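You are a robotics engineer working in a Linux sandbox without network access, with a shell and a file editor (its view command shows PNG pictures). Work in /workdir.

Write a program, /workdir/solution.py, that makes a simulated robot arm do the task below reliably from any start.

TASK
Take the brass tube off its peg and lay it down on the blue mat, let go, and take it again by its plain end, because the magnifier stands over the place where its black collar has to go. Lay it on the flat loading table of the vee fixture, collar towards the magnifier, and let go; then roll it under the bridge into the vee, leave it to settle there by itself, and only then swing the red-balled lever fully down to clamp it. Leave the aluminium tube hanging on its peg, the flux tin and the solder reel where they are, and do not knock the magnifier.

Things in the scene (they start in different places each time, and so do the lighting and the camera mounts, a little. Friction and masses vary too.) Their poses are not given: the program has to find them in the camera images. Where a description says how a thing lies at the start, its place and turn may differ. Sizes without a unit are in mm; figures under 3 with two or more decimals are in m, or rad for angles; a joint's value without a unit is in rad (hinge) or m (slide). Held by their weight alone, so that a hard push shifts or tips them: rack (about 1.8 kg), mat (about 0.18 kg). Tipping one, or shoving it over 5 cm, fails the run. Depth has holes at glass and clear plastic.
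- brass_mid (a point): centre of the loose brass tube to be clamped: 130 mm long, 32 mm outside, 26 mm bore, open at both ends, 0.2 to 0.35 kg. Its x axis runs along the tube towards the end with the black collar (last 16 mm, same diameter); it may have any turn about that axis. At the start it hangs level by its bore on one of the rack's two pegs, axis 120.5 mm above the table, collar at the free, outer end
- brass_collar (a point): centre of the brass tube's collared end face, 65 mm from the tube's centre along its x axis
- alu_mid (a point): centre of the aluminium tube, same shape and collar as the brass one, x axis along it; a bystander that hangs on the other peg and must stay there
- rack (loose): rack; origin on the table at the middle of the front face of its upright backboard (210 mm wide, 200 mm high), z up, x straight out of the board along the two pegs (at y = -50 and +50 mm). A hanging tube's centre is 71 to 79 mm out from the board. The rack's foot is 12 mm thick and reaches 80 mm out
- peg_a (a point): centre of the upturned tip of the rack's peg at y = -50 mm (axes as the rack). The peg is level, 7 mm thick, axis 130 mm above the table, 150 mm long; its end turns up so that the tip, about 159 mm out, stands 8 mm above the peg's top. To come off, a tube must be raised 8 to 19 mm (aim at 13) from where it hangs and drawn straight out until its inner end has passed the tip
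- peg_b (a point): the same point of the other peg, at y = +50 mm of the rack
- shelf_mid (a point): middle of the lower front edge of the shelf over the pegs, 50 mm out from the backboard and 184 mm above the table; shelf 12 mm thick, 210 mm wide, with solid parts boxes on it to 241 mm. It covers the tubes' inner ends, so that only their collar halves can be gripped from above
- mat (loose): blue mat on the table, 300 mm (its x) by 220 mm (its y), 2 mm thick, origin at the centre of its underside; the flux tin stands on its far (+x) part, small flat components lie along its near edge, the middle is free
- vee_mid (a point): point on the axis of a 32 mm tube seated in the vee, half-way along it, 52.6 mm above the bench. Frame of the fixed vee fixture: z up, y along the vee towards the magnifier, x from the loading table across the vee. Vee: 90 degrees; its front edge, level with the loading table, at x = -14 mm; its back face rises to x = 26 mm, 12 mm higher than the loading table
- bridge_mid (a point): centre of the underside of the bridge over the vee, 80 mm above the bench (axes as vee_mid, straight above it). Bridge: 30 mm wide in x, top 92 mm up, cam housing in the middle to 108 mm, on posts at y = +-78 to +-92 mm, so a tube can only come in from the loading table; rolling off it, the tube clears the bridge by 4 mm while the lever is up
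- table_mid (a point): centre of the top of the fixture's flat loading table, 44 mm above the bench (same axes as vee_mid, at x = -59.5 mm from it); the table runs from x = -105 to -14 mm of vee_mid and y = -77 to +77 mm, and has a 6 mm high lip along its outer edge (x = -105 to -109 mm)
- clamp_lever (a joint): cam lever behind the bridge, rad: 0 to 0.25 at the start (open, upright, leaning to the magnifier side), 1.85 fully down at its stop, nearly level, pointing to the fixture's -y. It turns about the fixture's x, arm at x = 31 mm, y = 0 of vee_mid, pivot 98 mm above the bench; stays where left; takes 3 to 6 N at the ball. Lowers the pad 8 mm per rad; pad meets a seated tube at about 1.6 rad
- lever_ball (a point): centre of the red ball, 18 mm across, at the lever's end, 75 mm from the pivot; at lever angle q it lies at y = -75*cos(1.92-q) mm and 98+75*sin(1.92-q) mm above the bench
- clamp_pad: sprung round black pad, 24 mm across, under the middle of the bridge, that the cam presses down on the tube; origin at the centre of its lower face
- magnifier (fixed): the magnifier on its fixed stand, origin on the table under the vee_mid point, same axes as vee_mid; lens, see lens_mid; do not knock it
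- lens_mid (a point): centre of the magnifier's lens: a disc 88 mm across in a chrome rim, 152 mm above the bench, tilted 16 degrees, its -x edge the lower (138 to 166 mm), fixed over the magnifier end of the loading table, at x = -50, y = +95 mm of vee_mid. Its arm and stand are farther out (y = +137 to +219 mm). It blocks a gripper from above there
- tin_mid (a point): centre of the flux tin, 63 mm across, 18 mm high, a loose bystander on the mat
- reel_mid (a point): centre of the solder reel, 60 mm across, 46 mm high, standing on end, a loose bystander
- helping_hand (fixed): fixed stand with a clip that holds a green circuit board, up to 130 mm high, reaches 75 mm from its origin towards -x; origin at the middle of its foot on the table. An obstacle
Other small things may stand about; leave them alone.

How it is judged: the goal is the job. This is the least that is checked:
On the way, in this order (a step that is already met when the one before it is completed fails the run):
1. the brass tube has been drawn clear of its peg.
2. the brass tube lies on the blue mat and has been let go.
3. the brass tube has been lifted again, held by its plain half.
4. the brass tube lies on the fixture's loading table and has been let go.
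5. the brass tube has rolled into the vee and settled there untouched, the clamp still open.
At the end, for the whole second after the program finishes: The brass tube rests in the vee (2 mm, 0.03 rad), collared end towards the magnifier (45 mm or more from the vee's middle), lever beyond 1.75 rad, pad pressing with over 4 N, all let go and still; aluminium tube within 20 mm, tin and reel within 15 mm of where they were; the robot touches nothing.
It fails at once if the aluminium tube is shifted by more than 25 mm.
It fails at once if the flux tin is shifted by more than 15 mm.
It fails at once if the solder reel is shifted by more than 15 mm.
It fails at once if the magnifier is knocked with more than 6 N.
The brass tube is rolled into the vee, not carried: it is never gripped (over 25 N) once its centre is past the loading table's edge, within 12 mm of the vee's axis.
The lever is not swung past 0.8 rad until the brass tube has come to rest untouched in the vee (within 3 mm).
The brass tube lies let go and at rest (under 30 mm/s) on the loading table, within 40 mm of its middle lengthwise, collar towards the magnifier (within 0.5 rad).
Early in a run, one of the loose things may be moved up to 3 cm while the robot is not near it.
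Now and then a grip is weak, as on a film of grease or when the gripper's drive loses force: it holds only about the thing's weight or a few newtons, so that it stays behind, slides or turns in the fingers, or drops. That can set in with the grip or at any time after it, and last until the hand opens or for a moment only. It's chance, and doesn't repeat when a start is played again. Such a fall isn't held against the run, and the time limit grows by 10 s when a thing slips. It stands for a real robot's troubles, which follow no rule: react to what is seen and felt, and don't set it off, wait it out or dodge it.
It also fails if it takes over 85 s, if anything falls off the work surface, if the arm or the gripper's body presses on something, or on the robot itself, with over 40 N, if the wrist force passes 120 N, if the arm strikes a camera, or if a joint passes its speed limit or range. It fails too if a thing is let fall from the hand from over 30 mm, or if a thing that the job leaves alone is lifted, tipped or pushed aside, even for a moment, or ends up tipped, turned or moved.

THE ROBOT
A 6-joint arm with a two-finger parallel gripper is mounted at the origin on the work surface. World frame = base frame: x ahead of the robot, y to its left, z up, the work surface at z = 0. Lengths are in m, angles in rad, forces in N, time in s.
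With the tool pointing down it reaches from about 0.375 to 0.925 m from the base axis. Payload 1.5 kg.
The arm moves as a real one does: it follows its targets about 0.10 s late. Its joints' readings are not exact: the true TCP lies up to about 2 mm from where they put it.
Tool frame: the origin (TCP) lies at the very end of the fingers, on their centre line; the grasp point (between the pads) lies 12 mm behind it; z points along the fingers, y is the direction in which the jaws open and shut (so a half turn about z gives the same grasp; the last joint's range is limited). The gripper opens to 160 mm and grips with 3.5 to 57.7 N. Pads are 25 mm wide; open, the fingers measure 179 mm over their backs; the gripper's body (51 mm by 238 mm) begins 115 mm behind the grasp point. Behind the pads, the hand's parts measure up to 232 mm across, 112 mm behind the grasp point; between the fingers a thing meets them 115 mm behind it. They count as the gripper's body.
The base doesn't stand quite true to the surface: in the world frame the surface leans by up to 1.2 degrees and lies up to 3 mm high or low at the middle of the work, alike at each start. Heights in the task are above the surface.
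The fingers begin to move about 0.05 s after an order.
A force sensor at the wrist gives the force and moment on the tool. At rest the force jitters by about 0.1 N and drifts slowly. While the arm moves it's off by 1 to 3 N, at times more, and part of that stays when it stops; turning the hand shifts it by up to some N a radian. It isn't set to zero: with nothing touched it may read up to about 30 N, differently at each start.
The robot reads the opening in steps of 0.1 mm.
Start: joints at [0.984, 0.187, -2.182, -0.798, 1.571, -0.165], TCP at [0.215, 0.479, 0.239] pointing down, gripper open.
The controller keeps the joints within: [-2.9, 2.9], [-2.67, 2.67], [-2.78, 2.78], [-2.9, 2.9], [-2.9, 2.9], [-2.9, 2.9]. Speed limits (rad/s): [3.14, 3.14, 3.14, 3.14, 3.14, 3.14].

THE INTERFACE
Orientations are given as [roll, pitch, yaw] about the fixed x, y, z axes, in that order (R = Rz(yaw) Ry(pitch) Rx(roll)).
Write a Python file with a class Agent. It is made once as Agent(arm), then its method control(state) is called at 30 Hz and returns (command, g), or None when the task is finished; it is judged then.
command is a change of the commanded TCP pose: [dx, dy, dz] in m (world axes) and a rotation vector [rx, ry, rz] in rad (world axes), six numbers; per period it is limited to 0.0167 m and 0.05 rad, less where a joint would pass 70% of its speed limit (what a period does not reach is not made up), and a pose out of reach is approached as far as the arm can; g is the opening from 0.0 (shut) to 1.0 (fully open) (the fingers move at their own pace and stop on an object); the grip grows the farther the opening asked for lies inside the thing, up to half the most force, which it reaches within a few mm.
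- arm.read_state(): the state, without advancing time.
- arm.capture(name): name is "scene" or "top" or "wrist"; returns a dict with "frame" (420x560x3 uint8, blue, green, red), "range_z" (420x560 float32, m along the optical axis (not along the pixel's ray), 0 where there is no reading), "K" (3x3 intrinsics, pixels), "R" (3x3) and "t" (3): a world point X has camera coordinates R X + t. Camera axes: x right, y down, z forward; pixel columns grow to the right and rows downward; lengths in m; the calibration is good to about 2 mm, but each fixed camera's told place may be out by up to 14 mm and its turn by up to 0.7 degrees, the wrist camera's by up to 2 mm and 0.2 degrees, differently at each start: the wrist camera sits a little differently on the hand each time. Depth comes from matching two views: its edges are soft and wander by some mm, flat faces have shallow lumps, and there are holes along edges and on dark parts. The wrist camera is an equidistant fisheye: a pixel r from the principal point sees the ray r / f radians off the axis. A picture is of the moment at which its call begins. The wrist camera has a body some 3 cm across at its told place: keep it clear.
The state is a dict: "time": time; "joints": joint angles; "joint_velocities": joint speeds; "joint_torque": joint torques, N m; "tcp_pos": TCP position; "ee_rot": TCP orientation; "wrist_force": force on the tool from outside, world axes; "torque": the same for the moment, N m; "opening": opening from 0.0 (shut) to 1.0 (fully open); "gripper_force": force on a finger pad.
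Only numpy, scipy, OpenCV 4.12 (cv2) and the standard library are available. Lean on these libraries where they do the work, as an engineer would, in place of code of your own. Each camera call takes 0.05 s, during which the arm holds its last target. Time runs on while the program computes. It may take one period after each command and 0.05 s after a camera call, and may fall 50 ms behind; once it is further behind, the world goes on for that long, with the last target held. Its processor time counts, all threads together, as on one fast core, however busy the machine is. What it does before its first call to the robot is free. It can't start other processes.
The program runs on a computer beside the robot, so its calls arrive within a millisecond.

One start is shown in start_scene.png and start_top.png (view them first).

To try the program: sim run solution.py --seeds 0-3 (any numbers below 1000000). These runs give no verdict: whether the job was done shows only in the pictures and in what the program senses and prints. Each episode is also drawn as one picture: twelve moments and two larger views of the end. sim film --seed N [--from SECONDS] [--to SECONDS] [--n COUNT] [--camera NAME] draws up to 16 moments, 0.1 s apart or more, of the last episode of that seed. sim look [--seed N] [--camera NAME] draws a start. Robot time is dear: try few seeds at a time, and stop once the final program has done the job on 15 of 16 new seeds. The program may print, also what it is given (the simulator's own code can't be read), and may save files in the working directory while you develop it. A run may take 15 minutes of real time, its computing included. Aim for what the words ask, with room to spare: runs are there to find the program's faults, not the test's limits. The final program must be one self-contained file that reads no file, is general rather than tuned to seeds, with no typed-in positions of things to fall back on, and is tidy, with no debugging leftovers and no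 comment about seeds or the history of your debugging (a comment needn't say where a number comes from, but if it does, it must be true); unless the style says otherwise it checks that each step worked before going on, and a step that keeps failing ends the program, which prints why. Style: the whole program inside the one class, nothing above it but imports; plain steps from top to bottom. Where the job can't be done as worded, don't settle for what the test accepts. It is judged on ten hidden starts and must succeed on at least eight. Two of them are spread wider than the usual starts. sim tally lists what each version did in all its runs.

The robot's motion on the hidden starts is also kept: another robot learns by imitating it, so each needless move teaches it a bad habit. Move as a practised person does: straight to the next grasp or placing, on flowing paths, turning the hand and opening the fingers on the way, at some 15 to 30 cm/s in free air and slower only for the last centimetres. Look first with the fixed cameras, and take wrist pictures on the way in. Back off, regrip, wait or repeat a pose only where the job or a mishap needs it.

View /workdir/start_scene.png

View /workdir/start_top.png

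```bash
cd /workdir; ls -la; sim --help; which sim; python3 -V; nproc
```

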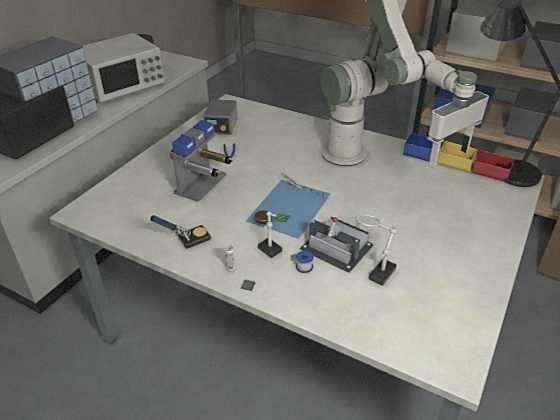

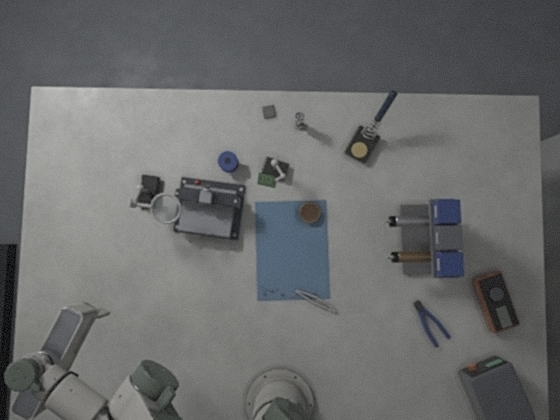

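```text
total 672
drwxr-xr-x  3 agent agent   4096 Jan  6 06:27 .
drwxr-xr-x 23 root  root    4096 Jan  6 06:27 ..
drwxr-xr-x  2 agent agent   4096 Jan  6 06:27 pics
-rw-r--r--  1 agent agent 347609 Jan  1  1970 start_scene.png
-rw-r--r--  1 agent agent 327095 Jan  1  1970 start_top.png
usage: sim [-h] {run,look,film,tally} ...

positional arguments:
  {run,look,film,tally}

options:
  -h, --help            show this help message and exit
/bin/sim
Python 3.13.15
4
```

```bash
cd /workdir; for c in run look film tally; do sim $c --help; done; ls pics; python3 -c "import matplotlib; print('mpl')"; pip list 2>/dev/null
```

```text
usage: sim run [-h] [--seeds SEEDS] [--film] program

positional arguments:
  program

options:
  -h, --help     show this help message and exit
  --seeds SEEDS
  --film
usage: sim look [-h] [--seed SEED] [--camera CAMERA]

options:
  -h, --help       show this help message and exit
  --seed SEED
  --camera CAMERA
usage: sim film [-h] [--seed SEED] [--from START] [--to STOP] [--n N]
                [--camera CAMERA]

options:
  -h, --help       show this help message and exit
  --seed SEED
  --from START
  --to STOP
  --n N
  --camera CAMERA
usage: sim tally [-h] [program]

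positional arguments:
  program

options:
  -h, --help  show this help message and exit
Traceback (most recent call last):
  File "<string>", line 1, in <module>
    import matplotlib; print('mpl')
    ^^^^^^^^^^^^^^^^^
ModuleNotFoundError: No module named 'matplotlib'
```

```bash
cd /workdir; mkdir -p d; cat > cap.py <<'E'
import numpy as np, pickle, time, os
class Agent:
    def __init__(s, arm): s.arm=arm
    def control(s, st):
        d={'st':st}
        for c in ['top','scene','wrist']:
            d[c]=s.arm.capture(c)
        d['top2']=s.arm.capture('top')
        n='/workdir/d/cap_%d.pkl'%(time.time()*1000)
        pickle.dump(d,open(n,'wb'))
        print(n, st)
        for c in ['top','scene','wrist']: print(c,d[c]['K'],d[c]['R'],-d[c]['R'].T@d[c]['t'], d[c].keys())
        return None
E
time sim run cap.py --seeds 0-1; ls d pics
```

```text
seed 0: ran (1.5 s)
  peaks (forces smoothed over 0.04 s; joint_speed as a share of its limit): {'wrist_N': 0.04, 'joint_speed': 0.0}
  printed:
    /workdir/d/cap_1799216900920.pkl {'time': 0.0, 'joints': array([ 0.98369486,  0.18701409, -2.18157128, -0.7918527 ,  1.57076806,
           -0.1652133 ]), 'joint_velocities': array([ 0.00124519, -0.00090123, -0.00238418, -0.00124457, -0.00216813,
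           -0.00046697]), 'joint_torque': array([ 3.47251849e-01, -3.44461890e+01,  2.14641626e+01, -5.00540053e+00,
            1.29466570e-02,  3.55436478e-03]), 'tcp_pos': array([0.21407956, 0.47757746, 0.23726886]), 'ee_rot': array([-3.14064422,  0.00586016,  1.14891102]), 'wrist_force': array([ 2.62327671,  4.84221311, -8.09796609]), 'torque': array([ 0.11593807, -0.14991858, -0.0515021 ]), 'gripper_force': 0.0, 'opening': 0.9996249062265566}
    top [[474.04377232   0.         282.96293385]
     [  0.         474.04377232 202.22752591]
     [  0.           0.           1.        ]] [[-1.30365652e-02 -9.99914756e-01  7.27036108e-04]
     [-9.93244716e-01  1.28657521e-02 -1.15323057e-01]
     [ 1.15303873e-01 -2.22554132e-03 -9.93327773e-01]] [ 0.45766796 -0.01691612  1.42179498] dict_keys(['frame', 'range_z', 'K', 'R', 't'])
    scene [[528.00259043   0.         277.08207378]
     [  0.         528.00259043 202.66908283]
     [  0.           0.           1.        ]] [[-0.49423919  0.86927954  0.00898332]
     [ 0.53818694  0.31407516 -0.78211994]
     [-0.6827023  -0.38171962 -0.62306315]] [1.84820494 0.71235981 1.28336457] dict_keys(['frame', 'range_z', 'K', 'R', 't'])
    wrist [[325.1922621    0.         285.92403156]
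     [  0.         325.1922621  214.28588459]
     [  0.           0.           1.        ]] [[ 0.91244142 -0.40920437 -0.00156487]
     [-0.39896521 -0.89044744  0.21892946]
     [-0.09098033 -0.19913598 -0.97573943]] [0.22652499 0.54681079 0.43473476] dict_keys(['frame', 'range_z', 'K', 'R', 't'])
seed 1: ran (1.5 s)
  peaks (forces smoothed over 0.04 s; joint_speed as a share of its limit): {'wrist_N': 0.04, 'joint_speed': 0.0}
  printed:
    /workdir/d/cap_1799216901013.pkl {'time': 0.0, 'joints': array([ 0.98370152,  0.18702019, -2.18158057, -0.79185933,  1.57076994,
           -0.16519569]), 'joint_velocities': array([-0.00047032,  0.00030808, -0.00201829, -0.00031535,  0.00260561,
            0.00169762]), 'joint_torque': array([ 3.49230318e-01, -3.44581528e+01,  2.14686781e+01, -5.00404562e+00,
            2.30284943e-02,  8.40107252e-03]), 'tcp_pos': array([0.21407396, 0.47757619, 0.237263  ]), 'ee_rot': array([-3.14064102,  0.00586851,  1.14890008]), 'wrist_force': array([ 0.66590677, -4.75862405, -2.09201219]), 'torque': array([-0.04543941,  0.02309691, -0.05828987]), 'gripper_force': 0.0, 'opening': 0.9996249062265566}
    top [[474.04377232   0.         282.96293385]
     [  0.         474.04377232 202.22752591]
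     [  0.           0.           1.        ]] [[-0.01970454 -0.99976461 -0.00908061]
     [-0.99207243  0.02067878 -0.12395432]
     [ 0.12411292  0.00656616 -0.99224638]] [ 0.43011999 -0.00332415  1.43622423] dict_keys(['frame', 'range_z', 'K', 'R', 't'])
    scene [[528.00259043   0.         277.08207378]
     [  0.         528.00259043 202.66908283]
     [  0.           0.           1.        ]] [[-0.48343686  0.87536704  0.00462048]
     [ 0.54115514  0.30300297 -0.78443631]
     [-0.6880697  -0.37672503 -0.62019217]] [1.8549258  0.69328427 1.2373935 ] dict_keys(['frame', 'range_z', 'K', 'R', 't'])
    wrist [[325.1922621    0.         285.92403156]
     [  0.         325.1922621  214.28588459]
     [  0.           0.           1.        ]] [[ 0.91244142 -0.40920437 -0.00156487]
     [-0.39896521 -0.89044744  0.21892946]
     [-0.09098033 -0.19913598 -0.97573943]] [0.22652337 0.54681173 0.43473449] dict_keys(['frame', 'range_z', 'K', 'R', 't'])
2 run
d:
cap_1799216900920.pkl
cap_1799216901013.pkl

pics:

real	0m12.537s
user	0m0.069s
sys	0m0.012s
```

```bash
cd /workdir; sim run cap.py --seeds 2-11 | grep -v '^ *\[' | grep -c ran; ls d pics; sim look --seed 3; cat > v.py <<'E'
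import numpy as np, pickle, glob, cv2
fs=sorted(glob.glob('d/cap_*.pkl'))
ims=[pickle.load(open(f,'rb'))['top']['frame'][60:360,80:520] for f in fs]
cv2.imwrite('pics/m.png',np.vstack([np.hstack(ims[i:i+3]) for i in range(0,12,3)]))
E
python3 v.py
```

View /workdir/pics/m.png

```text
10
d:
cap_1799216900920.pkl
cap_1799216901013.pkl
cap_1799216919891.pkl
cap_1799216920070.pkl
cap_1799216920096.pkl
cap_1799216920408.pkl
cap_1799216928187.pkl
cap_1799216928784.pkl
cap_1799216929024.pkl
cap_1799216930484.pkl
cap_1799216935923.pkl
cap_1799216936920.pkl

pics:
picture: /workdir/pics/look_1.png
```

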